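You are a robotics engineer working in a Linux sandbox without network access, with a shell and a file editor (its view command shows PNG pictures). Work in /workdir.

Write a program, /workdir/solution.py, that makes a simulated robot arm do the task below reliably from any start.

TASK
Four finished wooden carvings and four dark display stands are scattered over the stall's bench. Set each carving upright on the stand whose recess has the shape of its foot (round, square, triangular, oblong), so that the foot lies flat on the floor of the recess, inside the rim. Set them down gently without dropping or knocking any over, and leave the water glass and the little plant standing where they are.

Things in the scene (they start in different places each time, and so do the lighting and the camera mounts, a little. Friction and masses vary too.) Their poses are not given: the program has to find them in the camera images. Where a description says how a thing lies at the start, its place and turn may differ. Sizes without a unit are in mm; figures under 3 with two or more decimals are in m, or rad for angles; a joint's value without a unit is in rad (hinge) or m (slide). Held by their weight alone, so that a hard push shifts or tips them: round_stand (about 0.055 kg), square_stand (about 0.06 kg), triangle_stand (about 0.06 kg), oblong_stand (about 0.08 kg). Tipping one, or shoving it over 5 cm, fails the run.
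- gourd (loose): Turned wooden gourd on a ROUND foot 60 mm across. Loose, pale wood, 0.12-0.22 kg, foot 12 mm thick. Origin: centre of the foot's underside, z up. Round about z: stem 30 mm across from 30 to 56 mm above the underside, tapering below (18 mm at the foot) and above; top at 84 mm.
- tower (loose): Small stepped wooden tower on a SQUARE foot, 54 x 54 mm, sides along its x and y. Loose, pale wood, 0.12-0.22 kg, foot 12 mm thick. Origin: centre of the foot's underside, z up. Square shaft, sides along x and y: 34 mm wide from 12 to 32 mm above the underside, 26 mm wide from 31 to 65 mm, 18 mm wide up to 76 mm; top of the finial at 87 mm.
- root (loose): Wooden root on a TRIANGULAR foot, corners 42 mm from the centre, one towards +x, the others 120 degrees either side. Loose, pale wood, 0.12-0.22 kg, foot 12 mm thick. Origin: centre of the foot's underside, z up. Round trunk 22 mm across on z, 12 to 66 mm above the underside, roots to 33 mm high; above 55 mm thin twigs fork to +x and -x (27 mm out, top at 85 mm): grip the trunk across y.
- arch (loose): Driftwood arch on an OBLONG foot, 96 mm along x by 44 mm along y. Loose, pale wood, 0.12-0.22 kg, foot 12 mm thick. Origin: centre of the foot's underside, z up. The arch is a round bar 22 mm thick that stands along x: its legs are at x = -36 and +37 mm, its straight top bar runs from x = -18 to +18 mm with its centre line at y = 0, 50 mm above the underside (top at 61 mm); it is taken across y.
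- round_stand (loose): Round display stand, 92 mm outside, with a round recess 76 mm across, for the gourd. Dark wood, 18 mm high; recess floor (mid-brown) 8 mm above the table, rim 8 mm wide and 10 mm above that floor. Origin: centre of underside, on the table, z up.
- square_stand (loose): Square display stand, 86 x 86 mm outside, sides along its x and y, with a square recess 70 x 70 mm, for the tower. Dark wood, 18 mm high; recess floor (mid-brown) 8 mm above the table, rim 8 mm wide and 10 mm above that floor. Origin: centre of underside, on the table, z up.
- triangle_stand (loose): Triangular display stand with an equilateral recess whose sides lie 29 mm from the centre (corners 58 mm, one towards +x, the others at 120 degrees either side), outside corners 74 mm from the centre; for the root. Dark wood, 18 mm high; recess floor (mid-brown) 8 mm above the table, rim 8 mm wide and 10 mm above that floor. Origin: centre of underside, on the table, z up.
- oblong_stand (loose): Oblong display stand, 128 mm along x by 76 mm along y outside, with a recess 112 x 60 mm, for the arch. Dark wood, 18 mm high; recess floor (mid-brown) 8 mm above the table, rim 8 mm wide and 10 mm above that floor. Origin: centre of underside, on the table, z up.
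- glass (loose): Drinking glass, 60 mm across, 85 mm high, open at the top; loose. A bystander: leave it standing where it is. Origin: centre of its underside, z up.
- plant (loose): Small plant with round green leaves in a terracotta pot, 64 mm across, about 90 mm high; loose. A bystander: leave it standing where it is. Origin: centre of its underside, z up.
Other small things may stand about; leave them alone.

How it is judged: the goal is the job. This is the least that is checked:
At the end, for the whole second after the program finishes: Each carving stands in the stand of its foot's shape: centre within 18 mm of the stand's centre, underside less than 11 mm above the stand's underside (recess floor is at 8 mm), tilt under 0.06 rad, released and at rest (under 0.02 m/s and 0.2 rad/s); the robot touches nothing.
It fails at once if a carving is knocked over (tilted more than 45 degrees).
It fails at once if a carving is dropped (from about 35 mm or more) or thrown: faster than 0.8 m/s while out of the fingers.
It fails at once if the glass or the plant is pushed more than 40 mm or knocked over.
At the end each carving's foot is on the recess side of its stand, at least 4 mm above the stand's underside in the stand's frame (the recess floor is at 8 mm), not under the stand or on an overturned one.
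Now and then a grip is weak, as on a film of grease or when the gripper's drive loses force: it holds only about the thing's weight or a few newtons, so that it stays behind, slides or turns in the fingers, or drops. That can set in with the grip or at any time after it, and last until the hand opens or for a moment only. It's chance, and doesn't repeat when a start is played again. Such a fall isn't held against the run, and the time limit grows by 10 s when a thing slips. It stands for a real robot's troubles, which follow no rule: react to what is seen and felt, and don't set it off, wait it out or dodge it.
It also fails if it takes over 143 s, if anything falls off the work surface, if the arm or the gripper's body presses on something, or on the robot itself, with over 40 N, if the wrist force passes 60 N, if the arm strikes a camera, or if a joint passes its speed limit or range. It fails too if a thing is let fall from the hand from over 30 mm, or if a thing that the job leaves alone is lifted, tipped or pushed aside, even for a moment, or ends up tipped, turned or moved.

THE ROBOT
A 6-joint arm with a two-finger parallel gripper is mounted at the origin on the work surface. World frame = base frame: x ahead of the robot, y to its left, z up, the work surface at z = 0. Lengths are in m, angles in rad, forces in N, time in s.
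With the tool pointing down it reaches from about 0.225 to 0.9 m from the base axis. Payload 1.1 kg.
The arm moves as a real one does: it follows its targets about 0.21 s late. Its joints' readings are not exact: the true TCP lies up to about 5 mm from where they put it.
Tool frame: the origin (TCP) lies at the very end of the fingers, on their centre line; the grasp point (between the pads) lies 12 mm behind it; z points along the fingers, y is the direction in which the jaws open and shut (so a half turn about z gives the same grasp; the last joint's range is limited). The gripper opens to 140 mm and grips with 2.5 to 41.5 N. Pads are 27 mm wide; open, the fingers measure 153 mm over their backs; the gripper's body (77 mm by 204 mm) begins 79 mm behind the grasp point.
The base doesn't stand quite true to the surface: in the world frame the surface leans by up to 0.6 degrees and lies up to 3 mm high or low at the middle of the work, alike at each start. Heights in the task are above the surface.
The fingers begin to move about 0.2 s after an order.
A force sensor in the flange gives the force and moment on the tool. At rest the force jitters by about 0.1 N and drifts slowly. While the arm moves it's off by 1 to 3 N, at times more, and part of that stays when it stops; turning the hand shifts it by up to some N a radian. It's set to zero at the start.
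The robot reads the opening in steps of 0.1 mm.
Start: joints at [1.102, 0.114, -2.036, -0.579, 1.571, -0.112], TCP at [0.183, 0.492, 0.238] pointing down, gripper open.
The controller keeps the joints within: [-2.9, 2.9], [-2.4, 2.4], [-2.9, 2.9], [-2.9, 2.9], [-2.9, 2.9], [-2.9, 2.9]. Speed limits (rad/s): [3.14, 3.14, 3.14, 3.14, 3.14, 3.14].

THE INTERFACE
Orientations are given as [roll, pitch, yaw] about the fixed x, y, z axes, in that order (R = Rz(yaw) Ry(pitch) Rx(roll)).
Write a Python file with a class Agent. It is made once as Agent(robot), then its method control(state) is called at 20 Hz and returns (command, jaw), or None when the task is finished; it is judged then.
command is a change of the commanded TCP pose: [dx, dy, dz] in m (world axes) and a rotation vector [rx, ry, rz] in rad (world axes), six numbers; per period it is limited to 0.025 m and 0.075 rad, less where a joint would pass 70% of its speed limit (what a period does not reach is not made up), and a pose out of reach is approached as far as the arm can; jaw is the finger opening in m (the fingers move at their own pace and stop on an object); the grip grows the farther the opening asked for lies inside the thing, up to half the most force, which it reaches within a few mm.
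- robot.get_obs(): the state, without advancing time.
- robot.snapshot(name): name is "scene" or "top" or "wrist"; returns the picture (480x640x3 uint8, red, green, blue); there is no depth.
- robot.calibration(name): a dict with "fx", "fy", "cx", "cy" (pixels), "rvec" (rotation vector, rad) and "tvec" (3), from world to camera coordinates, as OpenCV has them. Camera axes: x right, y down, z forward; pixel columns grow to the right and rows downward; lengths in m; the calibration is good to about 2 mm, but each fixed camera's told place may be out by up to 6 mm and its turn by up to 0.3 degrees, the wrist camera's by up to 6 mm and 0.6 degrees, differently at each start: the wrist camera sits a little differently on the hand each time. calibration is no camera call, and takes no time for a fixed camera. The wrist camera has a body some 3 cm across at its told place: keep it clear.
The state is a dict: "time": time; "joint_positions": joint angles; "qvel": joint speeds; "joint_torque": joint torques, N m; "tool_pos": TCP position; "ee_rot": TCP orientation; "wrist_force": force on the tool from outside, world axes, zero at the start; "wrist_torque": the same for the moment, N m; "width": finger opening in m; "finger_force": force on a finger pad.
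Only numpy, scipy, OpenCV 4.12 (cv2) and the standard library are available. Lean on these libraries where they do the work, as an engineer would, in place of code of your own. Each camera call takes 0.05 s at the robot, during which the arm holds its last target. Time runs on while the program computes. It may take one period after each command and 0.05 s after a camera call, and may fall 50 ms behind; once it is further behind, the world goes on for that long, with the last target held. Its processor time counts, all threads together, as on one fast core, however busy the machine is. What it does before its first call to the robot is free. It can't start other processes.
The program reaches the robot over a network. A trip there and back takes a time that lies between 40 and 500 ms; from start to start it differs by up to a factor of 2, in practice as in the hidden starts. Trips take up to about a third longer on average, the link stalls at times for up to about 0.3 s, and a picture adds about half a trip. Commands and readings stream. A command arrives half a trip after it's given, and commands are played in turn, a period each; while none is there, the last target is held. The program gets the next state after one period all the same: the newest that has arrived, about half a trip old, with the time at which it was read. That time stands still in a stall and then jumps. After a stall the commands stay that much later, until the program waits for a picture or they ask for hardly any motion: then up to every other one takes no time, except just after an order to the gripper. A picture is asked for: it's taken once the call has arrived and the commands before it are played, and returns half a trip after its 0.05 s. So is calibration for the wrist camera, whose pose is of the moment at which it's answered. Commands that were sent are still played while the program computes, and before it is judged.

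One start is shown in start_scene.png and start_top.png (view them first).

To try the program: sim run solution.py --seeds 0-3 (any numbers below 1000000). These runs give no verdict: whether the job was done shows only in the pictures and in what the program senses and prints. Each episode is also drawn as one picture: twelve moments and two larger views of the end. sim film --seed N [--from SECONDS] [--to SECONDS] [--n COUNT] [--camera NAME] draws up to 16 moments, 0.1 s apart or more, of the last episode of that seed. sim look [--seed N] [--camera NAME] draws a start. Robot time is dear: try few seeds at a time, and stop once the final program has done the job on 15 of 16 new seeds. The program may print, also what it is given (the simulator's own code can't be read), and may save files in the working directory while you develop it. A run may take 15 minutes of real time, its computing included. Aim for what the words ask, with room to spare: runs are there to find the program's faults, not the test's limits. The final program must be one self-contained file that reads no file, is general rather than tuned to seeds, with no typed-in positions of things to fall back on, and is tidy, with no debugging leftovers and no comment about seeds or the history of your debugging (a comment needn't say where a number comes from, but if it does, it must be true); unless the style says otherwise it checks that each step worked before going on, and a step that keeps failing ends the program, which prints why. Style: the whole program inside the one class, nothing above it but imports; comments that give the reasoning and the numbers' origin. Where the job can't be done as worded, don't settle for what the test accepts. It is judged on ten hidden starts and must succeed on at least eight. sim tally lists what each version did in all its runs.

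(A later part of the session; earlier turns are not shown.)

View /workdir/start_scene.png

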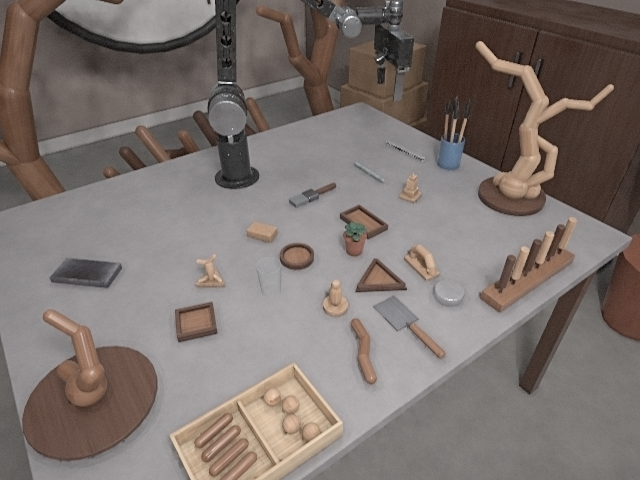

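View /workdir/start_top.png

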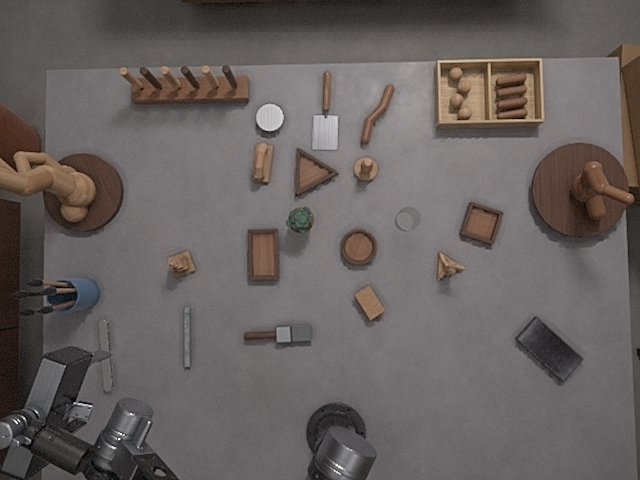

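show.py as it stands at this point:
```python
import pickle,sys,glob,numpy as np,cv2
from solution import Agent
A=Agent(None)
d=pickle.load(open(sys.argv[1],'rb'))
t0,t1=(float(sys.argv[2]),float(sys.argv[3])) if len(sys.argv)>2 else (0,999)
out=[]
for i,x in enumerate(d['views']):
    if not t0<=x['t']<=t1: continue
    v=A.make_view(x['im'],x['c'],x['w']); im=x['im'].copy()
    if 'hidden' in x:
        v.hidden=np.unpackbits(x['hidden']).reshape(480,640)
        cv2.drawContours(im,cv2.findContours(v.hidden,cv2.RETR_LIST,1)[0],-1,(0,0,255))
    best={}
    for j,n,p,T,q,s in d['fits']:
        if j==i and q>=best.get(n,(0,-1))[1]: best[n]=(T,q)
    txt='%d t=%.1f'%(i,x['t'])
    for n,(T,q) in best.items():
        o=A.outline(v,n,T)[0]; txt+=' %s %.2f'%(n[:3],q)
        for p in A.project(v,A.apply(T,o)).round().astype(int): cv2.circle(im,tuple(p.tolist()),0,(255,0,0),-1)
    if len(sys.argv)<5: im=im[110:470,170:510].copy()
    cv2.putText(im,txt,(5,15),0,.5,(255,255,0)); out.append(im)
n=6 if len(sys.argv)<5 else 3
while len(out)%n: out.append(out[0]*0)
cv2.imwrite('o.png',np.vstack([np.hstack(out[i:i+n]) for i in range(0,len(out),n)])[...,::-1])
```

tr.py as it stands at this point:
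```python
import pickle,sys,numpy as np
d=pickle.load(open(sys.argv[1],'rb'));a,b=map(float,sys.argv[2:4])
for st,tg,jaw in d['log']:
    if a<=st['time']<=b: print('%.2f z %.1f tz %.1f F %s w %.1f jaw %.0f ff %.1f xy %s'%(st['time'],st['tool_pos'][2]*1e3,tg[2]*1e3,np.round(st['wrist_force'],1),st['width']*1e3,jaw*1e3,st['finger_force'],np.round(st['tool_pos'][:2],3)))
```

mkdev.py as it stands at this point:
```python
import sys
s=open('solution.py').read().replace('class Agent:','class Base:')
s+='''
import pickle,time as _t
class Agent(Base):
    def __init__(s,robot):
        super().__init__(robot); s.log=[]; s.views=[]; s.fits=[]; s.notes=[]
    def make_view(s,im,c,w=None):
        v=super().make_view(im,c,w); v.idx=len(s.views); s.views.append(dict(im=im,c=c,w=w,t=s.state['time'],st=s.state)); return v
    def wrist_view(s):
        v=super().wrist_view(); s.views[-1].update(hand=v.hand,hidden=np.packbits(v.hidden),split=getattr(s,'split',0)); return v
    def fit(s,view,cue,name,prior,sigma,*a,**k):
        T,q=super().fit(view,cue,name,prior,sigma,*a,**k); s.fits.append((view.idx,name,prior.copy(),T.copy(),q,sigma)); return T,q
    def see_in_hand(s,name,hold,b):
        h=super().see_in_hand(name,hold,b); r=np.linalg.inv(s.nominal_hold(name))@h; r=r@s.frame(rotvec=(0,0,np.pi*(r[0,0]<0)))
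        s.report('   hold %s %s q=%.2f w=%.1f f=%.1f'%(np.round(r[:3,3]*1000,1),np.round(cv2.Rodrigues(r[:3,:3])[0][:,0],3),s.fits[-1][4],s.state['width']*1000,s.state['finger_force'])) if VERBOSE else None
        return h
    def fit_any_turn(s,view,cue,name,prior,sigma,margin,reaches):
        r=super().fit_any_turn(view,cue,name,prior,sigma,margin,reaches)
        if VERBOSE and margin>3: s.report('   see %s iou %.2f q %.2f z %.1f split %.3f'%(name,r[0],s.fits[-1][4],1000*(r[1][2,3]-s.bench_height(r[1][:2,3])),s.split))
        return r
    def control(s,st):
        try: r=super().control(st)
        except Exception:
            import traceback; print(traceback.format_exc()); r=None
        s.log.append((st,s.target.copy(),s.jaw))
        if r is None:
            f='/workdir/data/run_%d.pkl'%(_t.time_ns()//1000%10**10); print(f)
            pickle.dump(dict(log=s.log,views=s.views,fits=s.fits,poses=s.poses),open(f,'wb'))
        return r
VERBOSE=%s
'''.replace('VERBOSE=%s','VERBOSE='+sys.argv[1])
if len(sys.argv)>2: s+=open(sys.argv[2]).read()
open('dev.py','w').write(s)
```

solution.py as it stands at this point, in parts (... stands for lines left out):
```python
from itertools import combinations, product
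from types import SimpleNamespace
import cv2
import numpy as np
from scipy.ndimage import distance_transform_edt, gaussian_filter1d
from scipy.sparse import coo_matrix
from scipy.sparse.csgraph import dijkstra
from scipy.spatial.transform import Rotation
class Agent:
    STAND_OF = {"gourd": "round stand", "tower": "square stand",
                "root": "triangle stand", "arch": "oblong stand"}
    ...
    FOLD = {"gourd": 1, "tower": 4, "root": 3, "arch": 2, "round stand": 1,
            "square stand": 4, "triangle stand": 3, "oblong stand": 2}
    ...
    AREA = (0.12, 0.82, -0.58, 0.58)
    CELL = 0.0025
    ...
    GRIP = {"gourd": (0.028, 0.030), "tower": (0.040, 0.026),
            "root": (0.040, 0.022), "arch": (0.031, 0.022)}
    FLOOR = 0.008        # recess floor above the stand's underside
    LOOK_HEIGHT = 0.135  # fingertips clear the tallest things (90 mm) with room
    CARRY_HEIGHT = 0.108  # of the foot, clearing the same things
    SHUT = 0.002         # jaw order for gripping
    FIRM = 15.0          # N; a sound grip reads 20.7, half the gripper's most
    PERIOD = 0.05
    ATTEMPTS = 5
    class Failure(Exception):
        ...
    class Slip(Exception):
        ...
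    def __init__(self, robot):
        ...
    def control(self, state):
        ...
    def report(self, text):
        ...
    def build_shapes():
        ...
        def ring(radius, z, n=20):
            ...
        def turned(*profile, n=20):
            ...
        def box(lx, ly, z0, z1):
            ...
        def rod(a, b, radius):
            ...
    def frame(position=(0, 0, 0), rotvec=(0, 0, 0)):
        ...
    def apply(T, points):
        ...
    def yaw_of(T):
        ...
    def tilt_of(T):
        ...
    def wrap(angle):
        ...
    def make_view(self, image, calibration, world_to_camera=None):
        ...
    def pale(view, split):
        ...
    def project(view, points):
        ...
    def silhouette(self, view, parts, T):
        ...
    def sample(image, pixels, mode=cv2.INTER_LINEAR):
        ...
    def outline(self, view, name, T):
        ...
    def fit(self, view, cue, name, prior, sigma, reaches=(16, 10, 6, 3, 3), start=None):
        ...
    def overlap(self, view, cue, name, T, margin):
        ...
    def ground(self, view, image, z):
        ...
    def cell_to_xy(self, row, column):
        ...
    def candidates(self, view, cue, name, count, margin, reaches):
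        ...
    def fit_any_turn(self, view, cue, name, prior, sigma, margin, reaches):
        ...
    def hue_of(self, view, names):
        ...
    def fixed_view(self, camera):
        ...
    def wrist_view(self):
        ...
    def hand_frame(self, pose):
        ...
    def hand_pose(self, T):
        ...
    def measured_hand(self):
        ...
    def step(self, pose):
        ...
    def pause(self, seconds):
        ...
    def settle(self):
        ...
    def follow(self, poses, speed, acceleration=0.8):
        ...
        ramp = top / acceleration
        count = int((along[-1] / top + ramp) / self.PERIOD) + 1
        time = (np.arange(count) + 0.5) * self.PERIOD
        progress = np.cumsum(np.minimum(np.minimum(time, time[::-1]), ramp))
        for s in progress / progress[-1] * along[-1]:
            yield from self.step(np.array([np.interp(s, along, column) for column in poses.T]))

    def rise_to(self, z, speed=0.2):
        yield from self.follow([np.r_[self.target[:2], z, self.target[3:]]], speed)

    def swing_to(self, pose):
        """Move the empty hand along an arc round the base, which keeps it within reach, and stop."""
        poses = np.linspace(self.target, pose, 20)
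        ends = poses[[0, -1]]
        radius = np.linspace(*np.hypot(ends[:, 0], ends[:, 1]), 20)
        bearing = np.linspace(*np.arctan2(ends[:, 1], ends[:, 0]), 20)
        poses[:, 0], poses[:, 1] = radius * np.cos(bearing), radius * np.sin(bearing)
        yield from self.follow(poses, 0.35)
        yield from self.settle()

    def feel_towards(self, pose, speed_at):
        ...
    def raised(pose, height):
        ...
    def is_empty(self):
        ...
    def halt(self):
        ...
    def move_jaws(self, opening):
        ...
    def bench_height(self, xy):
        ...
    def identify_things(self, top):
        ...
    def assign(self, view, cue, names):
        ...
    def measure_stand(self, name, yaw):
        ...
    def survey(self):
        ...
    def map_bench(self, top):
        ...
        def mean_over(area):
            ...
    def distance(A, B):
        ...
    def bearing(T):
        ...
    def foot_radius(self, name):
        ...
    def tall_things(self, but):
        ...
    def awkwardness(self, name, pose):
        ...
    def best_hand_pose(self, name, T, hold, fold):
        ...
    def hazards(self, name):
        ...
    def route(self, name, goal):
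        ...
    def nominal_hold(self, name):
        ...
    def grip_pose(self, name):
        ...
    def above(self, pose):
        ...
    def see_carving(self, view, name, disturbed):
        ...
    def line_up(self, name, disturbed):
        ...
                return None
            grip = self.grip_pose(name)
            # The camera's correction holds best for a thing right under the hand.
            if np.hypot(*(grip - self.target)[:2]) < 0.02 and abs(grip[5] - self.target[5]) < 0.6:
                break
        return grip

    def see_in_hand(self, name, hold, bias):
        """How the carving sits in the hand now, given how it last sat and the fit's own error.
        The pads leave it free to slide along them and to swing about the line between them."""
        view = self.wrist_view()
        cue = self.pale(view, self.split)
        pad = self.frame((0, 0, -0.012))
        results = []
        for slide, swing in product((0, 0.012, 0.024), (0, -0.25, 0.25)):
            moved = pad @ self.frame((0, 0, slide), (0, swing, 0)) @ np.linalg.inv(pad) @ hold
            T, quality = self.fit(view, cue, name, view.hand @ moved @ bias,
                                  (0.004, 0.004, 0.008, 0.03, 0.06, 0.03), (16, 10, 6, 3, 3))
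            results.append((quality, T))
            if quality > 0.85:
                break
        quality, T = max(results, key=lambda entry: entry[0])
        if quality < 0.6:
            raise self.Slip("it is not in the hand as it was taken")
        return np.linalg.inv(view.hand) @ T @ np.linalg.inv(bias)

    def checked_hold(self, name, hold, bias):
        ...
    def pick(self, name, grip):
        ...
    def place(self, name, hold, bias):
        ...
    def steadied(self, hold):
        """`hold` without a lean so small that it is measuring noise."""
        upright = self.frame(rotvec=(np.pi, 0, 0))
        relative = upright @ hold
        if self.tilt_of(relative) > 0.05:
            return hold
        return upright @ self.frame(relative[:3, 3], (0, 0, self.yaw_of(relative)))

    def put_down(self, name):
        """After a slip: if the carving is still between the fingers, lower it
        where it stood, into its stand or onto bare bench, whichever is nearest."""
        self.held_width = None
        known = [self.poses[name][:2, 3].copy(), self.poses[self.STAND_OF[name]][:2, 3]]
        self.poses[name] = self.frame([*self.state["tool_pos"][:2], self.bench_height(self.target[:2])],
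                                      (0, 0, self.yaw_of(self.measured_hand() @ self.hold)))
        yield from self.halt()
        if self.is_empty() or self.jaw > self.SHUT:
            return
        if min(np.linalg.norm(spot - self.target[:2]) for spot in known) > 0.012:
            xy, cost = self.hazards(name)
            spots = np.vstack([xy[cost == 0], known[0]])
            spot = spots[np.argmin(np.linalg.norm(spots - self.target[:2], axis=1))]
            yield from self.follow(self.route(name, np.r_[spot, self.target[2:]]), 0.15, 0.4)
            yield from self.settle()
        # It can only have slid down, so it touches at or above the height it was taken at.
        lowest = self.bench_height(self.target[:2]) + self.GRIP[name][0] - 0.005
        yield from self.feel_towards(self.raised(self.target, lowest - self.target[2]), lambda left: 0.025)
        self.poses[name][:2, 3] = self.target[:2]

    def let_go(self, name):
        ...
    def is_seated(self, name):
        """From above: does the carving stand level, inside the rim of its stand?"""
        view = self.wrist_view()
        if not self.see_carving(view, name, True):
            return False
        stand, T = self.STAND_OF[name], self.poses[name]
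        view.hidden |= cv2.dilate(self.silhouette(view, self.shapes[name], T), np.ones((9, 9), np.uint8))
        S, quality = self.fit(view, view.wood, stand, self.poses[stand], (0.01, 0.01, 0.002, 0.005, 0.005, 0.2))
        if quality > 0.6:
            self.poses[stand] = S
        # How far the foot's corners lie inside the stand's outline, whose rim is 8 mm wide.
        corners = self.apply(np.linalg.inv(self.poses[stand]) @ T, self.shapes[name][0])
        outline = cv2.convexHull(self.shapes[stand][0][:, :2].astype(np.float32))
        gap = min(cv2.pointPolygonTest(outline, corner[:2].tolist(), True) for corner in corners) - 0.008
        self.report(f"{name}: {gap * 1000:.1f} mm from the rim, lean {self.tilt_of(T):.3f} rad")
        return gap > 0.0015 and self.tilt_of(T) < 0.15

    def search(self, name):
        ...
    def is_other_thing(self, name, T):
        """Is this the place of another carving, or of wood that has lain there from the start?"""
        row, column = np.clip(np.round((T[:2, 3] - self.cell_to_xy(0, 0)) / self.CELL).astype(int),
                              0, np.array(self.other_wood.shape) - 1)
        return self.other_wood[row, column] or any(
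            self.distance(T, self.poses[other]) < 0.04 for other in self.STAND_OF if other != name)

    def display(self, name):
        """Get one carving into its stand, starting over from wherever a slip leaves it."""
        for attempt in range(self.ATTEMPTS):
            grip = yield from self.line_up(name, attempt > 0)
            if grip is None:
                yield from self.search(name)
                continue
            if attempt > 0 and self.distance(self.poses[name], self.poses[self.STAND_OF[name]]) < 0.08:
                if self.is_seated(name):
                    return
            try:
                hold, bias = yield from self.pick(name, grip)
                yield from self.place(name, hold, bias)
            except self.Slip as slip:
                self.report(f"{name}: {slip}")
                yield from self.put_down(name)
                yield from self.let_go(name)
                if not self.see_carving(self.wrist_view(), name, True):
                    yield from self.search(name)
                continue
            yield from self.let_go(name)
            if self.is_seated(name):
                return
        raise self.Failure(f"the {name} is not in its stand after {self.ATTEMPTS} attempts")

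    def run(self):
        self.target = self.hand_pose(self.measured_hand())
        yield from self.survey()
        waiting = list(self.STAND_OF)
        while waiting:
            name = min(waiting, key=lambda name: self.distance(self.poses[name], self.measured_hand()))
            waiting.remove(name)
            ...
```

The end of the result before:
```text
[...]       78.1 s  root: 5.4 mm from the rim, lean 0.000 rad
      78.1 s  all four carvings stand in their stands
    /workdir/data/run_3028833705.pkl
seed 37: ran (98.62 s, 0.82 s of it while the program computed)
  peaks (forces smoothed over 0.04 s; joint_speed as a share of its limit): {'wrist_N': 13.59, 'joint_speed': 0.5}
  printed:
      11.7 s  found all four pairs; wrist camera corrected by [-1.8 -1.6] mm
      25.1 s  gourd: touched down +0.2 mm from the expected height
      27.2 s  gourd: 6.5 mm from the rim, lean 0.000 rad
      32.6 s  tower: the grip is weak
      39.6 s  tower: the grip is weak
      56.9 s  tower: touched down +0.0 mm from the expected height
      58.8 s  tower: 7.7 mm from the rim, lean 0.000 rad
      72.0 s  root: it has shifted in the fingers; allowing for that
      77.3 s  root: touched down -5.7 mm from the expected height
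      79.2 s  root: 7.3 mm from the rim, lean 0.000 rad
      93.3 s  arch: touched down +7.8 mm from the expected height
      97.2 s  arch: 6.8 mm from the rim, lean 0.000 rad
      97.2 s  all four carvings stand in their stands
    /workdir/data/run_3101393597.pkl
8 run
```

```bash
cd /workdir; python3 show.py data/run_2859336410.pkl 32 59; cp o.png o1.png; python3 show.py data/run_3101393597.pkl 62 99; cat > t6.py <<'E'
import pickle,sys,numpy as np,cv2
np.set_printoptions(precision=3,suppress=True)
for f in sys.argv[1:]:
  d=pickle.load(open(f,'rb'));print(f)
  for j,n,p,T,q,s in d['fits']:
    if s[0]==.004 and n in('root','arch'):
        h=np.linalg.inv(d['views'][j]['hand'])@T; print(j,round(d['views'][j]['t'],1),n,'q %.2f'%q,(h[:3,3]*1000).round(1),h[:2,2])
E
python3 t6.py data/run_2859336410.pkl data/run_3101393597.pkl;  python3 tr.py data/run_3101393597.pkl 92.3 94.3
```

View /workdir/o1.png

View /workdir/o.png

```text
data/run_2859336410.pkl
13 34.5 root q 0.81 [-0.3  0.4 38.5] [0.027 0.009]
13 34.5 root q 0.79 [ 0.2  0.3 35.4] [0.11  0.003]
13 34.5 root q 0.81 [-0.2  0.5 43.1] [-0.15   0.019]
13 34.5 root q 0.82 [-0.5  0.4 39.4] [0.017 0.009]
13 34.5 root q 0.82 [ 0.2  0.3 35.1] [0.141 0.002]
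13 34.5 root q 0.79 [-0.3  0.5 44.2] [-0.181  0.021]
13 34.5 root q 0.83 [-0.8  0.5 40.2] [0.01  0.009]
13 34.5 root q 0.79 [ 1.6 -0.  29.9] [0.28  0.018]
13 34.5 root q 0.66 [-1.1  0.4 47. ] [-0.182  0.025]
14 35.4 root q 0.84 [ 0.7  0.5 40.9] [0.027 0.002]
14 35.4 root q 0.81 [ 0.9  0.5 38.7] [ 0.097 -0.003]
14 35.4 root q 0.76 [ 0.9  0.6 45.4] [-0.165  0.012]
14 35.4 root q 0.80 [ 0.5  0.6 41.7] [0.015 0.003]
14 35.4 root q 0.81 [ 0.7  0.5 39.2] [ 0.093 -0.002]
14 35.4 root q 0.78 [ 0.7  0.6 46.8] [-0.189  0.014]
14 35.4 root q 0.81 [ 0.2  0.6 42.6] [0.007 0.003]
14 35.4 root q 0.76 [ 1.9  0.2 34.1] [0.244 0.019]
14 35.4 root q 0.75 [ 0.4  0.7 48.2] [-0.211  0.014]
15 38.1 root q 0.81 [-0.2  0.5 43.1] [0.027 0.005]
15 38.1 root q 0.83 [ 0.2  0.3 39.9] [0.12  0.001]
15 38.1 root q 0.79 [ 0.   0.5 47.7] [-0.163  0.019]
15 38.1 root q 0.81 [-0.4  0.5 44.2] [0.009 0.005]
15 38.1 root q 0.81 [ 0.2  0.2 39.5] [0.15  0.001]
15 38.1 root q 0.80 [-0.2  0.5 48.9] [-0.18  0.02]
15 38.1 root q 0.83 [-0.6  0.6 45.1] [-0.002  0.006]
15 38.1 root q 0.78 [ 0.7  0.1 37.2] [0.23  0.018]
15 38.1 root q 0.79 [-0.4  0.6 50.3] [-0.202  0.019]
16 40.3 root q 0.83 [ 0.4  0.3 40.3] [0.043 0.002]
16 40.3 root q 0.86 [ 0.8  0.1 37.7] [0.112 0.   ]
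19 49.7 arch q 0.80 [-1.   0.2 30. ] [0.012 0.011]
19 49.7 arch q 0.79 [-1.3  0.3 27.2] [ 0.163 -0.007]
19 49.7 arch q 0.78 [ 1.1  0.1 35.5] [-0.211  0.02 ]
19 49.7 arch q 0.80 [-1.   0.2 31. ] [-0.008  0.012]
19 49.7 arch q 0.80 [-1.4  0.3 27.8] [ 0.155 -0.005]
19 49.7 arch q 0.83 [ 1.   0.1 36.2] [-0.216  0.02 ]
19 49.7 arch q 0.80 [-1.   0.3 31.7] [-0.019  0.013]
19 49.7 arch q 0.80 [-1.4  0.3 27.9] [ 0.163 -0.006]
19 49.7 arch q 0.39 [ 5.1  0.4 37.1] [-0.227 -0.005]
20 50.6 arch q 0.78 [ 0.6  0.1 35.3] [-0.18   0.024]
20 50.6 arch q 0.79 [-1.1  0.2 30.2] [0.018 0.02 ]
20 50.6 arch q 0.78 [ 4.2 -0.1 36.3] [-0.35   0.034]
20 50.6 arch q 0.81 [ 0.5  0.1 35.8] [-0.182  0.027]
20 50.6 arch q 0.78 [-1.1  0.2 30.5] [0.019 0.021]
20 50.6 arch q 0.75 [ 3.6 -0.  37.1] [-0.335  0.033]
20 50.6 arch q 0.82 [ 0.5  0.1 36.3] [-0.189  0.028]
20 50.6 arch q 0.79 [-1.1  0.2 30.9] [0.008 0.022]
20 50.6 arch q 0.73 [ 3.2  0.  37.9] [-0.327  0.032]
21 54.6 arch q 0.70 [ 0.4 -0.2 33.7] [-0.178  0.024]
21 54.6 arch q 0.80 [-1.2 -0.2 28.8] [0.023 0.017]
21 54.6 arch q 0.66 [ 4.1 -0.4 36.3] [-0.363  0.041]
21 54.6 arch q 0.70 [ 0.5 -0.2 34.6] [-0.193  0.028]
21 54.6 arch q 0.81 [-1.2 -0.2 29.2] [0.014 0.018]
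21 54.6 arch q 0.65 [ 3.7 -0.3 37.2] [-0.358  0.04 ]
21 54.6 arch q 0.69 [ 0.5 -0.2 35.2] [-0.2    0.029]
21 54.6 arch q 0.82 [-1.3 -0.1 29.7] [0.007 0.019]
21 54.6 arch q 0.62 [ 3.5 -0.3 38.3] [-0.358  0.038]
22 57.1 arch q 0.86 [-0.7 -0.  29.1] [0.017 0.019]
data/run_3101393597.pkl
26 66.9 root q 0.81 [-0.2 -1.  36.1] [0.013 0.009]
26 66.9 root q 0.83 [ 0.2 -0.9 33.5] [0.067 0.007]
26 66.9 root q 0.76 [ 0.1 -0.9 40.7] [-0.184  0.018]
26 66.9 root q 0.81 [-0.5 -0.9 37.1] [0.001 0.008]
26 66.9 root q 0.75 [ 0.8 -1.3 30.6] [0.166 0.015]
26 66.9 root q 0.76 [-0.1 -0.9 41.9] [-0.205  0.018]
26 66.9 root q 0.82 [-0.8 -0.8 38.3] [-0.013  0.008]
26 66.9 root q 0.79 [ 0.9 -1.3 29.6] [0.214 0.011]
26 66.9 root q 0.66 [-0.8 -1.1 44.4] [-0.196  0.022]
27 67.8 root q 0.83 [ 0.3 -1.1 34.7] [0.036 0.011]
27 67.8 root q 0.77 [ 1.7 -1.5 27.5] [0.211 0.014]
27 67.8 root q 0.81 [ 0.3 -1.1 39. ] [-0.13   0.017]
27 67.8 root q 0.83 [ 0.1 -1.  35.6] [0.026 0.011]
27 67.8 root q 0.82 [ 2.5 -1.4 25.2] [0.287 0.011]
27 67.8 root q 0.81 [ 0.1 -1.  39.7] [-0.136  0.018]
27 67.8 root q 0.85 [-0.2 -1.  36.4] [0.019 0.013]
27 67.8 root q 0.81 [ 1.6 -1.4 27.9] [0.255 0.012]
27 67.8 root q 0.80 [-0.1 -1.  40.5] [-0.142  0.019]
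28 72.0 root q 0.83 [-2.  -0.6 38.4] [0.035 0.009]
28 72.0 root q 0.81 [-0.7 -1.2 31.5] [0.23  0.011]
28 72.0 root q 0.75 [-2.3 -0.6 41.8] [-0.056  0.01 ]
28 72.0 root q 0.83 [-2.2 -0.6 39.2] [0.028 0.011]
28 72.0 root q 0.84 [-0.1 -1.2 29.4] [0.291 0.012]
28 72.0 root q 0.77 [-2.6 -0.5 43.1] [-0.077  0.011]
28 72.0 root q 0.86 [-2.4 -0.6 39.9] [0.028 0.013]
29 74.2 root q 0.84 [-2.1 -0.7 39.5] [0.019 0.014]
29 74.2 root q 0.79 [-1.6 -0.9 35.8] [0.127 0.014]
29 74.2 root q 0.78 [-2.  -0.7 43.8] [-0.146  0.018]
29 74.2 root q 0.81 [-2.2 -0.7 40. ] [0.015 0.014]
29 74.2 root q 0.82 [-1.4 -1.1 34.6] [0.184 0.016]
29 74.2 root q 0.78 [-2.3 -0.7 44.9] [-0.16  0.02]
29 74.2 root q 0.82 [-2.4 -0.7 40.8] [0.006 0.013]
29 74.2 root q 0.81 [-0.9 -1.1 32.7] [0.255 0.013]
29 74.2 root q 0.75 [-2.6 -0.8 46.1] [-0.168  0.022]
32 85.8 arch q 0.82 [-2.  -0.9 31.1] [-0.018  0.02 ]
32 85.8 arch q 0.91 [-2.6 -0.5 26.2] [ 0.227 -0.022]
33 86.7 arch q 0.91 [-2.2 -0.3 26.7] [ 0.195 -0.036]
34 89.7 arch q 0.96 [-2.5 -0.3 27.1] [ 0.197 -0.033]
35 91.9 arch q 0.95 [-2.6 -0.4 26.4] [ 0.217 -0.036]
92.33 z 53.6 tz 45.1 F [ 2.1  2.9 -0.9] w 20.7 jaw 2 ff 20.8 xy [0.347 0.278]
92.39 z 52.2 tz 43.9 F [ 2.2  2.8 -1. ] w 20.7 jaw 2 ff 20.8 xy [0.347 0.278]
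92.43 z 51.2 tz 42.6 F [ 2.   2.6 -0.7] w 20.7 jaw 2 ff 20.8 xy [0.347 0.277]
92.49 z 49.8 tz 41.4 F [ 2.   2.6 -0.6] w 20.7 jaw 2 ff 20.8 xy [0.347 0.277]
92.53 z 48.7 tz 41.0 F [ 1.8  2.4 -0.5] w 20.7 jaw 2 ff 20.8 xy [0.347 0.277]
92.59 z 47.3 tz 40.6 F [ 2.2  3.2 -0.9] w 20.7 jaw 2 ff 20.8 xy [0.347 0.277]
92.64 z 46.1 tz 40.2 F [ 2.   3.2 -0.9] w 20.7 jaw 2 ff 20.8 xy [0.347 0.277]
92.69 z 44.9 tz 39.8 F [ 2.   3.3 -0.7] w 20.7 jaw 2 ff 20.8 xy [0.347 0.277]
92.73 z 43.9 tz 39.4 F [ 2.3  2.8 -1. ] w 20.7 jaw 2 ff 20.8 xy [0.347 0.277]
92.79 z 42.9 tz 39.0 F [ 2.1  2.8 -0.9] w 20.7 jaw 2 ff 20.8 xy [0.347 0.277]
92.83 z 42.4 tz 38.6 F [2.9 2.7 1.4] w 20.7 jaw 2 ff 20.8 xy [0.347 0.278]
92.89 z 42.2 tz 42.2 F [3.  2.7 3.2] w 20.7 jaw 2 ff 20.8 xy [0.347 0.278]
92.94 z 42.0 tz 42.2 F [2.9 2.8 5.1] w 20.7 jaw 2 ff 20.8 xy [0.347 0.278]
92.99 z 41.9 tz 42.2 F [3.3 2.7 6.7] w 20.7 jaw 2 ff 20.8 xy [0.348 0.278]
93.03 z 41.7 tz 42.2 F [3.5 2.7 7.4] w 20.7 jaw 2 ff 20.8 xy [0.348 0.278]
93.09 z 41.8 tz 42.2 F [3.  2.5 5.5] w 20.7 jaw 2 ff 20.8 xy [0.348 0.278]
93.14 z 41.9 tz 42.2 F [2.8 2.9 3.8] w 20.7 jaw 2 ff 20.8 xy [0.347 0.278]
93.18 z 42.1 tz 42.2 F [2.9 2.9 2.5] w 20.7 jaw 2 ff 20.7 xy [0.347 0.278]
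93.23 z 42.2 tz 42.2 F [3.  2.9 1.4] w 20.7 jaw 2 ff 20.7 xy [0.347 0.278]
93.29 z 42.3 tz 42.2 F [2.8 3.2 0.2] w 20.7 jaw 44 ff 20.7 xy [0.347 0.278]
93.33 z 42.4 tz 42.2 F [ 2.5  2.9 -0. ] w 20.7 jaw 44 ff 20.7 xy [0.347 0.277]
93.39 z 42.4 tz 42.2 F [ 2.5  2.9 -0.4] w 20.7 jaw 44 ff 20.7 xy [0.347 0.277]
93.44 z 42.4 tz 42.2 F [ 2.7  3.  -0.8] w 20.7 jaw 44 ff 20.7 xy [0.347 0.277]
93.49 z 42.4 tz 42.2 F [ 2.7  2.9 -1. ] w 20.7 jaw 44 ff 20.7 xy [0.346 0.277]
93.54 z 42.5 tz 42.2 F [ 2.7  3.  -0.8] w 20.7 jaw 44 ff 20.7 xy [0.346 0.277]
93.59 z 42.6 tz 42.2 F [ 2.5  2.8 -0. ] w 23.2 jaw 44 ff 0.0 xy [0.346 0.277]
93.64 z 42.7 tz 42.2 F [2.5 3.1 0. ] w 31.1 jaw 44 ff 0.0 xy [0.346 0.277]
93.68 z 42.7 tz 42.2 F [2.6 3.1 0. ] w 38.2 jaw 44 ff 0.0 xy [0.346 0.277]
93.73 z 42.8 tz 42.2 F [2.5 2.9 0.1] w 42.0 jaw 44 ff 0.0 xy [0.347 0.277]
93.79 z 42.8 tz 43.1 F [2.7 2.9 0. ] w 43.3 jaw 44 ff 0.0 xy [0.347 0.277]
93.83 z 42.9 tz 45.9 F [2.6 2.8 0.1] w 43.8 jaw 44 ff 0.0 xy [0.347 0.277]
93.88 z 42.9 tz 50.5 F [2.6 2.9 0. ] w 43.9 jaw 44 ff 0.0 xy [0.347 0.277]
93.94 z 42.9 tz 57.0 F [ 2.3  2.6 -0.1] w 43.9 jaw 44 ff 0.0 xy [0.347 0.277]
93.98 z 43.1 tz 65.3 F [ 2.2  2.8 -0.2] w 43.9 jaw 44 ff 0.0 xy [0.347 0.277]
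94.03 z 43.7 tz 74.5 F [ 2.2  2.8 -0.3] w 44.1 jaw 44 ff 0.0 xy [0.346 0.277]
94.08 z 45.1 tz 83.7 F [ 2.4  2.9 -0.5] w 44.1 jaw 44 ff 0.0 xy [0.346 0.277]
94.13 z 47.8 tz 92.9 F [ 2.4  2.6 -0.7] w 44.1 jaw 44 ff 0.0 xy [0.345 0.277]
94.19 z 52.9 tz 102.2 F [ 2.7  2.8 -0.8] w 44.1 jaw 44 ff 0.0 xy [0.344 0.276]
94.24 z 58.9 tz 111.6 F [ 2.3  2.6 -1.7] w 44.1 jaw 44 ff 0.0 xy [0.344 0.276]
94.29 z 66.2 tz 120.0 F [ 3.2  2.3 -1.3] w 44.1 jaw 44 ff 0.0 xy [0.343 0.276]
```

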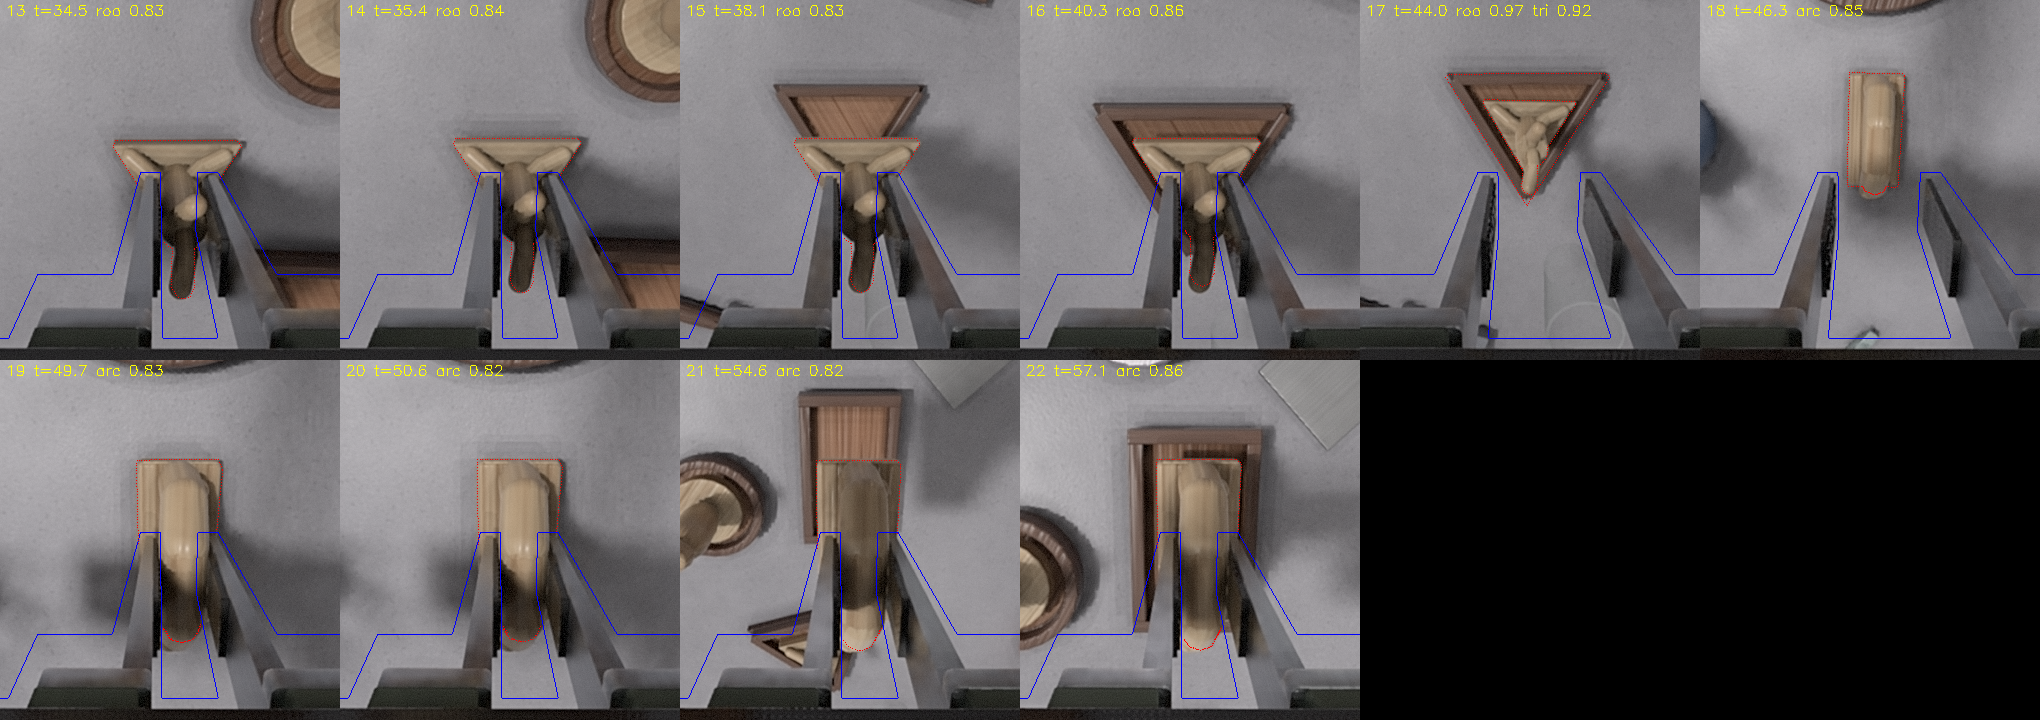

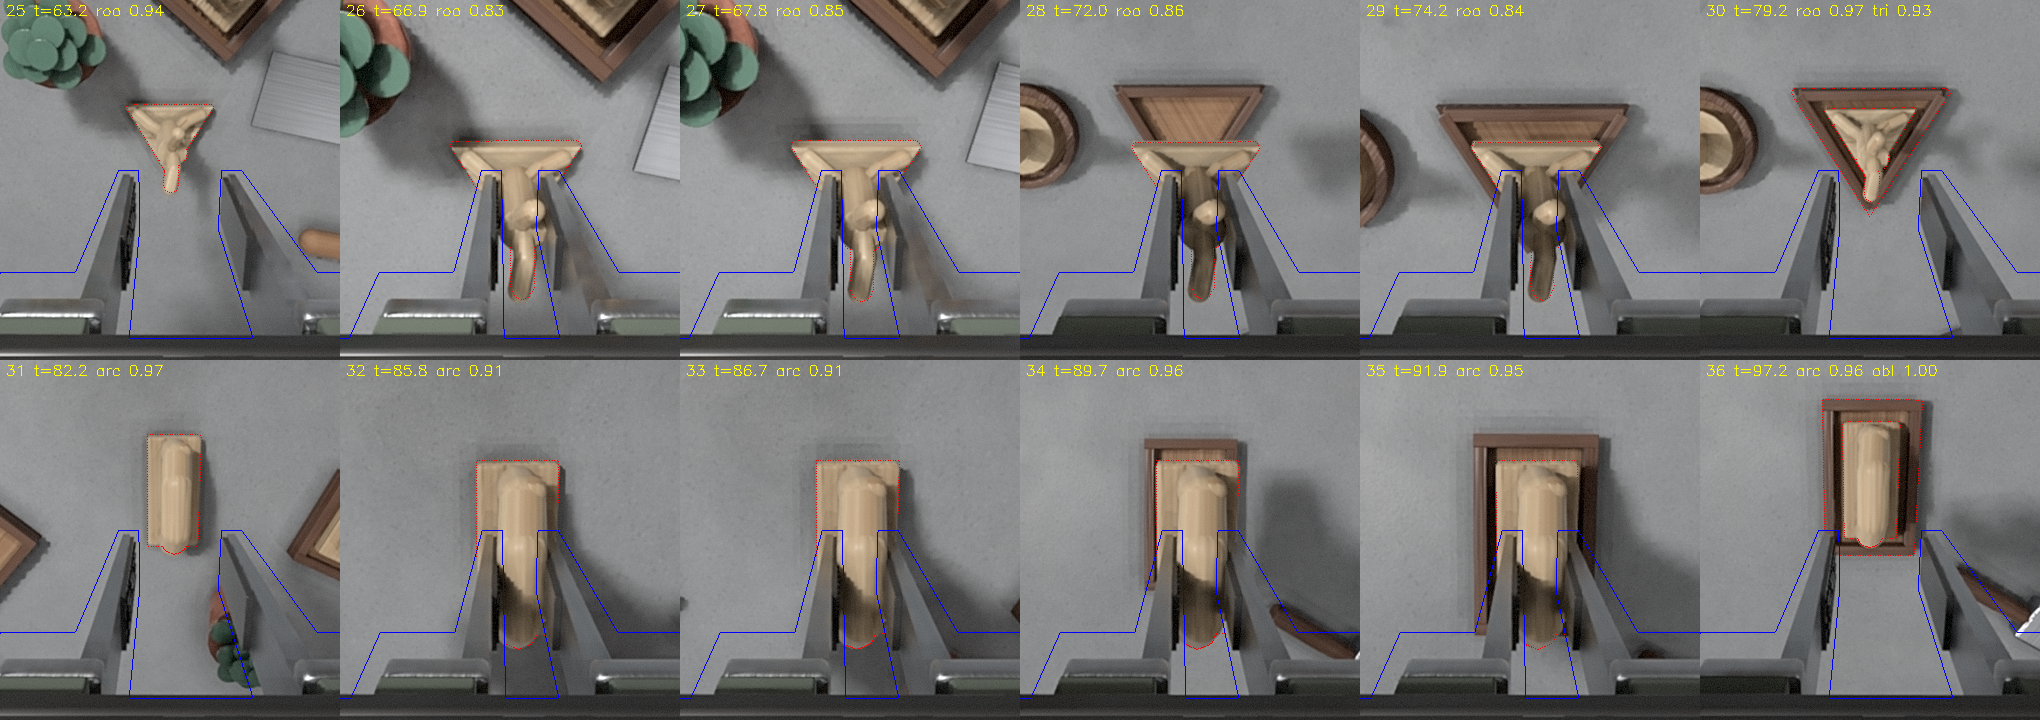

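```bash
cd /workdir; python3 - <<'E'
s=open('solution.py').read()
def rep(a,b):
    global s
    assert s.count(a)==1,(a,s.count(a)); s=s.replace(a,b)
def between(a,b,new):
    global s
    i=s.index(a); j=s.index(b,i); s=s[:i]+new+s[j:]
between("    def see_in_hand","    def put_down",'''    def see_in_hand(self, view, name, last):
        """How the carving sits in the hand now, given how it sat at the `last` look.
        Its lean hardly shows from here and is held: with its weight below the pads
        it hangs upright. A slide along the pads may be long, so it is searched for."""
        cue = self.pale(view, self.split)
        for slide in (0, 0.012, 0.024):
            T, quality = self.fit(view, cue, name, view.hand @ last @ self.frame((0, 0, -slide)),
                                  (0.005, 0.004, 0.01, 0.015, 0.015, 0.04), (16, 10, 6, 3, 3))
            if quality > 0.62:
                return np.linalg.inv(view.hand) @ T
        raise self.Slip("it is not in the hand as it was taken")

    def pick(self, name, grip):
        """Take the carving and lift it to carrying height. Returns its pose in the
        hand as seen at the grip; comparing later looks with that cancels the fit's own error."""
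        self.hold = np.linalg.inv(self.hand_frame(grip)) @ self.poses[name]
        yield from self.follow([self.hand_pose(self.hand_frame(grip) @ self.frame((0, 0, -0.065)))], 0.15)
        yield from self.settle()
        if (yield from self.feel_towards(grip, lambda left: 0.055)):
            raise self.Slip("the open fingers touched something")
        yield from self.settle()
        yield from self.move_jaws(self.SHUT)
        yield from self.pause(0.15)
        if abs(self.state["width"] - self.GRIP[name][1]) > 0.005:
            raise self.Slip(f"the fingers closed to {self.state['width'] * 1000:.0f} mm")
        self.held_width = self.state["width"]
        seen = self.see_in_hand(self.wrist_view(), name, self.hold)
        # First a short lift, from which a fall is harmless. Looks scatter by up to 4 mm in height.
        for z, speed in ((grip[2] + 0.015, 0.08), (self.carrying_z(self.target), 0.2)):
            yield from self.follow([self.raised(self.target, z - self.target[2])], speed)
            yield from self.settle()
            if (self.see_in_hand(self.wrist_view(), name, seen) - seen)[2, 3] > 0.006:
                raise self.Slip("it did not rise with the hand")
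        return seen

    def carrying_z(self, pose):
        return self.bench_height(pose[:2]) + self.CARRY_HEIGHT + self.hold[2, 3]

    def placing_pose(self, name):
        """The hand pose that has the held carving in the middle of its recess floor."""
        stand = self.poses[self.STAND_OF[name]]
        seat = self.frame([*stand[:2, 3], self.bench_height(stand[:2, 3]) + self.FLOOR], (0, 0, self.yaw_of(stand)))
        return self.best_hand_pose(name, seat, self.hold, self.FOLD[name])[0]

    def place(self, name, seen):
        """Carry the held carving to its stand and set it on the recess floor."""
        goal = self.placing_pose(name)
        yield from self.follow(self.route(name, self.raised(goal, self.carrying_z(goal) - goal[2])), 0.25, 0.5)
        # Look before coming down, and once more 12 mm above the rim.
        for last in (False, True):
            yield from self.settle()
            view = self.wrist_view()
            now = self.see_in_hand(view, name, seen)
            change = np.linalg.inv(seen) @ now
            if np.hypot(*change[:2, 3]) > 0.0035 or change[2, 3] < -0.006 or abs(self.yaw_of(change)) > 0.06:
                self.report(f"{name}: it has shifted in the fingers; allowing for that")
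                self.hold = self.hold @ self.frame([*change[:2, 3], min(change[2, 3], 0)], (0, 0, self.yaw_of(change)))
                seen = now
            stand = self.see_stand_under(view, name, view.hand @ now)
            if self.distance(stand, self.poses[self.STAND_OF[name]]) > 0.004:
                self.report(f"{name}: its stand has moved; allowing for that")
                self.poses[self.STAND_OF[name]] = stand
            goal = self.placing_pose(name)
            yield from self.follow([self.raised(goal, self.target[2] - goal[2])], 0.1)
            if not last and (yield from self.feel_towards(self.raised(goal, 0.022), lambda left: 0.055)):
                raise self.Slip("it touched something above the stand")
        # A grip that fails from here on only lets it down into the recess. The floor's
        # height is known to about 5 mm: creep from 7 mm above it to 10 mm below.
        self.held_width = None
        touched = yield from self.feel_towards(self.raised(goal, -0.01), lambda left: 0.025 if left > 0.017 else 0.008)
        self.report(f"{name}: " + (f"touched down {(self.target[2] - goal[2]) * 1000:+.1f} mm from the expected height"
                                   if touched else "felt no touch"))
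        self.poses[name] = self.hand_frame(goal) @ self.hold

    def see_stand_under(self, view, name, T):
        """The pose of a carving's stand, from what the carving at T leaves visible of it."""
        stand = self.STAND_OF[name]
        view.hidden |= cv2.dilate(self.silhouette(view, self.shapes[name], T), np.ones((11, 11), np.uint8))
        S, quality = self.fit(view, view.wood, stand, self.poses[stand], (0.01, 0.01, 0.0005, 0.002, 0.002, 0.1))
        return S if quality > 0.75 else self.poses[stand]

''')
between("        view.hidden |= cv2.dilate(self.silhouette(view, self.shapes[name], T), np.ones((9, 9)","        # How far the foot","        self.poses[stand] = self.see_stand_under(view, name, T)\n")
rep(''' mm from the rim, lean {self.tilt_of(T):.3f} rad")''',''' mm clear of the rim")''')
between("    def rise_to","    def swing_to","")
between("    def display","    def run(",'''    def display(self, name):
        """Get one carving into its stand, starting over from wherever a slip leaves it."""
        for attempt in range(self.ATTEMPTS):
            grip = yield from self.line_up(name, attempt > 0)
            if grip is None:
                yield from self.search(name)
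                grip = yield from self.line_up(name, True)
            if grip is None:
                raise self.Failure(f"the {name} is not standing where it lies; it may have toppled")
            if self.distance(self.poses[name], self.poses[self.STAND_OF[name]]) < 0.05 and self.is_seated(name):
                return
            try:
                seen = yield from self.pick(name, grip)
                yield from self.place(name, seen)
            except self.Slip as slip:
                self.report(f"{name}: {slip}")
                yield from self.put_down(name)
                yield from self.let_go(name)
                if not self.see_carving(self.wrist_view(), name, True):
                    yield from self.search(name)
                continue
            yield from self.let_go(name)
            if self.is_seated(name):
                return
        raise self.Failure(f"the {name} is not in its stand after {self.ATTEMPTS} attempts")

''')
rep("is not standing where it lies; it may have toppled","does not show as standing; it may have toppled")
open('solution.py','w').write(s)
s=open('mkdev.py').read()
s=s.replace("see_in_hand(s,name,hold,b)","see_in_hand(s,v,name,hold)").replace("see_in_hand(name,hold,b)","see_in_hand(v,name,hold)")
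s=s.replace("    def control(s,st):","""    def see_stand_under(s,view,name,T):
        S=super().see_stand_under(view,name,T)
        if VERBOSE: s.report('   stand %.1f q %.2f'%(1000*s.distance(S,s.poses[s.STAND_OF[name]]),s.fits[-1][4]))
        return S
    def control(s,st):""")
open('mkdev.py','w').write(s)
E
cat > t7.py <<'E'
# replay the in-hand and stand looks of the recorded runs through the new code
import pickle,glob,numpy as np,cv2
from solution import Agent
np.set_printoptions(precision=1,suppress=True)
for f in sorted(glob.glob('data/run_[23]*'))[2:]:
    d=pickle.load(open(f,'rb')); A=Agent(None); prev=None; o=''
    for i,x in enumerate(d['views']):
        F=[e for e in d['fits'] if e[0]==i]
        for e in F:
            if 'stand' in e[1] and e[5][0]==.02: A.poses[e[1]]=e[3]
        F=[e for e in F if e[5][0]==.004]
        if not F: prev=None; continue
        v=A.make_view(x['im'],x['c'],x['w']); v.hidden=np.unpackbits(x['hidden']).reshape(480,640); v.hand=x['hand']; A.split=x['split']; n=F[0][1]
        try:
            if prev is None: prev=A.see_in_hand(v,n,np.linalg.inv(v.hand)@F[0][2]); o+='\n  '+n[:3]; continue
            now=A.see_in_hand(v,n,prev); c=np.linalg.inv(prev)@now; o+=' %s%.2f'%(c[:3,3]*1000,A.yaw_of(c))
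            S=A.poses[A.STAND_OF[n]]
            if A.distance(S,v.hand)<.02: o+=' S%.1f'%(1000*A.distance(S,A.see_stand_under(v,n,v.hand@now)))
        except A.Slip: o+=' SLIP'
    print(f,o)
E
python3 t7.py
```

```text
data/run_2501695548.pkl 
  roo [-0.7 -0.1 -1.5]0.00
data/run_2639088795.pkl 
  arc [-0.1 -0.1  0.1]-0.00 [-0.3  0.  -0.5]-0.00 S6.8 [-0.5 -0.3  0.2]-0.00 S7.0
  roo [-1.2  0.1  1.4]0.01
  roo [-0.5 -0.1  0.7]-0.00 S0.3 [-0.3 -0.1 -0.3]0.00 S0.5 [-0.6 -0.2  0.7]0.00 S0.4
  tow [ 0.5 -0.   1.1]0.00
  tow [ 0.4 -0.1  1.1]0.01 [-0.3  0.   0. ]-0.00 S0.6 [0.4 0.2 1.9]0.01 S0.9
  gou [0.4 0.1 0.4]-0.00 [ -0.3   2.1 -24.4]-0.00 S0.5 [  0.3   2.2 -21.4]-0.00 S0.1
data/run_2856831012.pkl 
  tow [ 0.2 -0.   0.9]0.00 [-0.5  0.3 -0.7]-0.00 S0.5 [0.2 0.3 1.2]-0.01 S0.9
  roo [-0.1 -0.1 -0.1]-0.00 [ 0.7  0.2 -2. ]0.01 S5.9 [-1.5 -0.4  3. ]0.01 S5.4
  arc [ 0.1  0.  -0.1]-0.00 [-0.2  0.3 -0. ]-0.00 S0.5 [0.7 0.6 2.3]0.00 S0.8
  gou [ 0.2  0.  -0.4]-0.00 [-0.6  0.2 -1.3]-0.00 S0.3 [0.4 0.2 0.3]-0.00 S1.3
data/run_2859336410.pkl 
  gou [0.3 0.1 0.1]-0.00 [-1.  -0.  -0.1]-0.00 S2.7 [0.  0.2 1.1]-0.00 S2.0
  roo [-1.   0.  -2.2]-0.00 [-0.2  0.  -4.3]0.00 S1.8 [-0.7 -0.2 -2. ]0.00 S1.5
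  arc [ 0.1 -0.   0.2]-0.00 [-0.1  0.4  1.4]0.00 S2.4 [0.3 0.1 0.9]0.00 S1.5
  tow [ 0.  -0.   0.5]0.00 [-0.5  0.5  1.3]-0.01 S2.0 [0.4 0.5 2.4]0.00 S1.7
data/run_2861007941.pkl 
  roo [ 0.1 -0.1 -0.1]0.01 [-0.1 -0.5 -0.1]-0.00 S1.0 [ 0.2 -0.4  0.7]0.00 S1.2
  arc [ 0.   0.1 -0. ]-0.00 [-0.8  0.  -1.2]-0.01 S0.7 [-0.3 -0.2 -0.5]-0.00 S1.4
  tow [0.5 0.  0.9]0.00 [-0.4  0.  -0.6]0.00 S0.6 [0.7 0.2 1.6]0.00 S1.0
  gou [ 0.2  0.  -0.3]0.00 [-0.2 -0.4 -0.7]0.00 S5.5 [ 0.4 -0.2  0.7]0.00 S5.9
data/run_2891181144.pkl 
  gou [ 0.   0.  -0.3]-0.00 [-0.6 -0.2 -1. ]0.00 S4.5 [0.3 0.  0.9]-0.00 S4.1
  arc
  arc [-0.   0.  -0.3]-0.00 [-1.  -0.5 -2.2]-0.00 S0.7 [-0.  -0.2  0.4]-0.00 S1.2
  roo [0.1 0.  0.1]0.00 [-0.4  0.1 -0.7]0.00 S1.2 [-0.7  0.3 -0.9]-0.00 S0.9
  tow [0.3 0.1 0.9]0.00 [-0.  -0.1 -0.7]-0.00 S0.4 [1.3 0.1 3.4]-0.00 S1.3
data/run_3024365693.pkl 
  tow [ 0.2 -0.   0.8]0.00 [0.4 0.1 0.1]0.00 S0.9 [0.8 0.2 1.2]0.01 S1.1
  roo [-1.2 -0.1  1.4]-0.00 [-1.   0.1  0.1]-0.00 S7.9 [-1.2  0.2  0.9]0.00 S0.0
  arc [-0.   0.1 -0.2]-0.01 [-0.1 -0.3 -1.8]-0.00 S1.2 [ 0.1 -0.2 -0.7]-0.00 S1.6
  gou [ 0.2 -0.  -0. ]-0.00 [-0.4 -0.4 -1.1]-0.00 S1.1 [-0.1 -0.3 -0.6]0.00 S1.3
data/run_3028833705.pkl 
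  arc [-0.   0.1 -0.5]-0.01 [-0.8 -0.2 -1.6]-0.00 S0.9 [-0.3 -0.  -0.7]-0.00 S0.9
  gou [ 0.1  0.  -0.2]-0.00 [-0.8 -0.3 -2.1]-0.00 S1.7 [-0.3 -0.2 -1.3]-0.00 S1.0
  tow [ 0.2 -0.   0.6]0.00 [-0.3 -0.2 -0.7]-0.00 S1.0 [0.2 0.1 0.3]-0.00 S0.7
  roo [ 0.  -0.  -0.3]0.00 [ 0.7 -0.1 -2.1]0.00 S0.9 [ 0.4 -0.2 -1.9]-0.00 S1.2
data/run_3037950472.pkl 
  arc [ 0.1 -0.  -0. ]-0.00 [ 0.6  0.3 -1.2]-0.00 S0.3 [-0.7 -0.2  3.3]-0.01 S0.7
  gou [0.2 0.1 0. ]-0.00 [ 0. -0. -0.]-0.00 S6.0 [0.9 0.2 0.9]-0.00 S6.2
  tow [0.3 0.  0.5]-0.00 [-0.4 -0.2 -0.2]-0.00 S0.6 [ 0.6 -0.   1.1]-0.00 S0.1
  roo [0.2 0.  0. ]0.00 [-0.1  0.3 -0.5]-0.00 S1.9 [1.1 0.2 1.5]0.00 S1.9
data/run_3101393597.pkl 
  gou [-0.2 -0.  -0.5]-0.00 [-1.6  0.2 -1.9]0.00 S0.2 [-0.8  0.3 -0.7]0.00 S0.5
  tow
  tow
  tow [ 0.3 -0.   0.4]0.00 [-1.4 -0.1 -1.9]-0.01 S0.3 [-0.5  0.  -1.1]0.00 S1.3
  roo [-0.4 -0.2  0.4]-0.01 [ 1.9  0.2 -3.4]0.00 S0.2 [ 1.7  0.1 -3.1]-0.00 S0.7
  arc [-0.  -0.  -0.1]-0.00 [-0.3  0.  -0.3]0.00 S2.8 [-0.3  0.1 -0.3]0.01 S2.4
```

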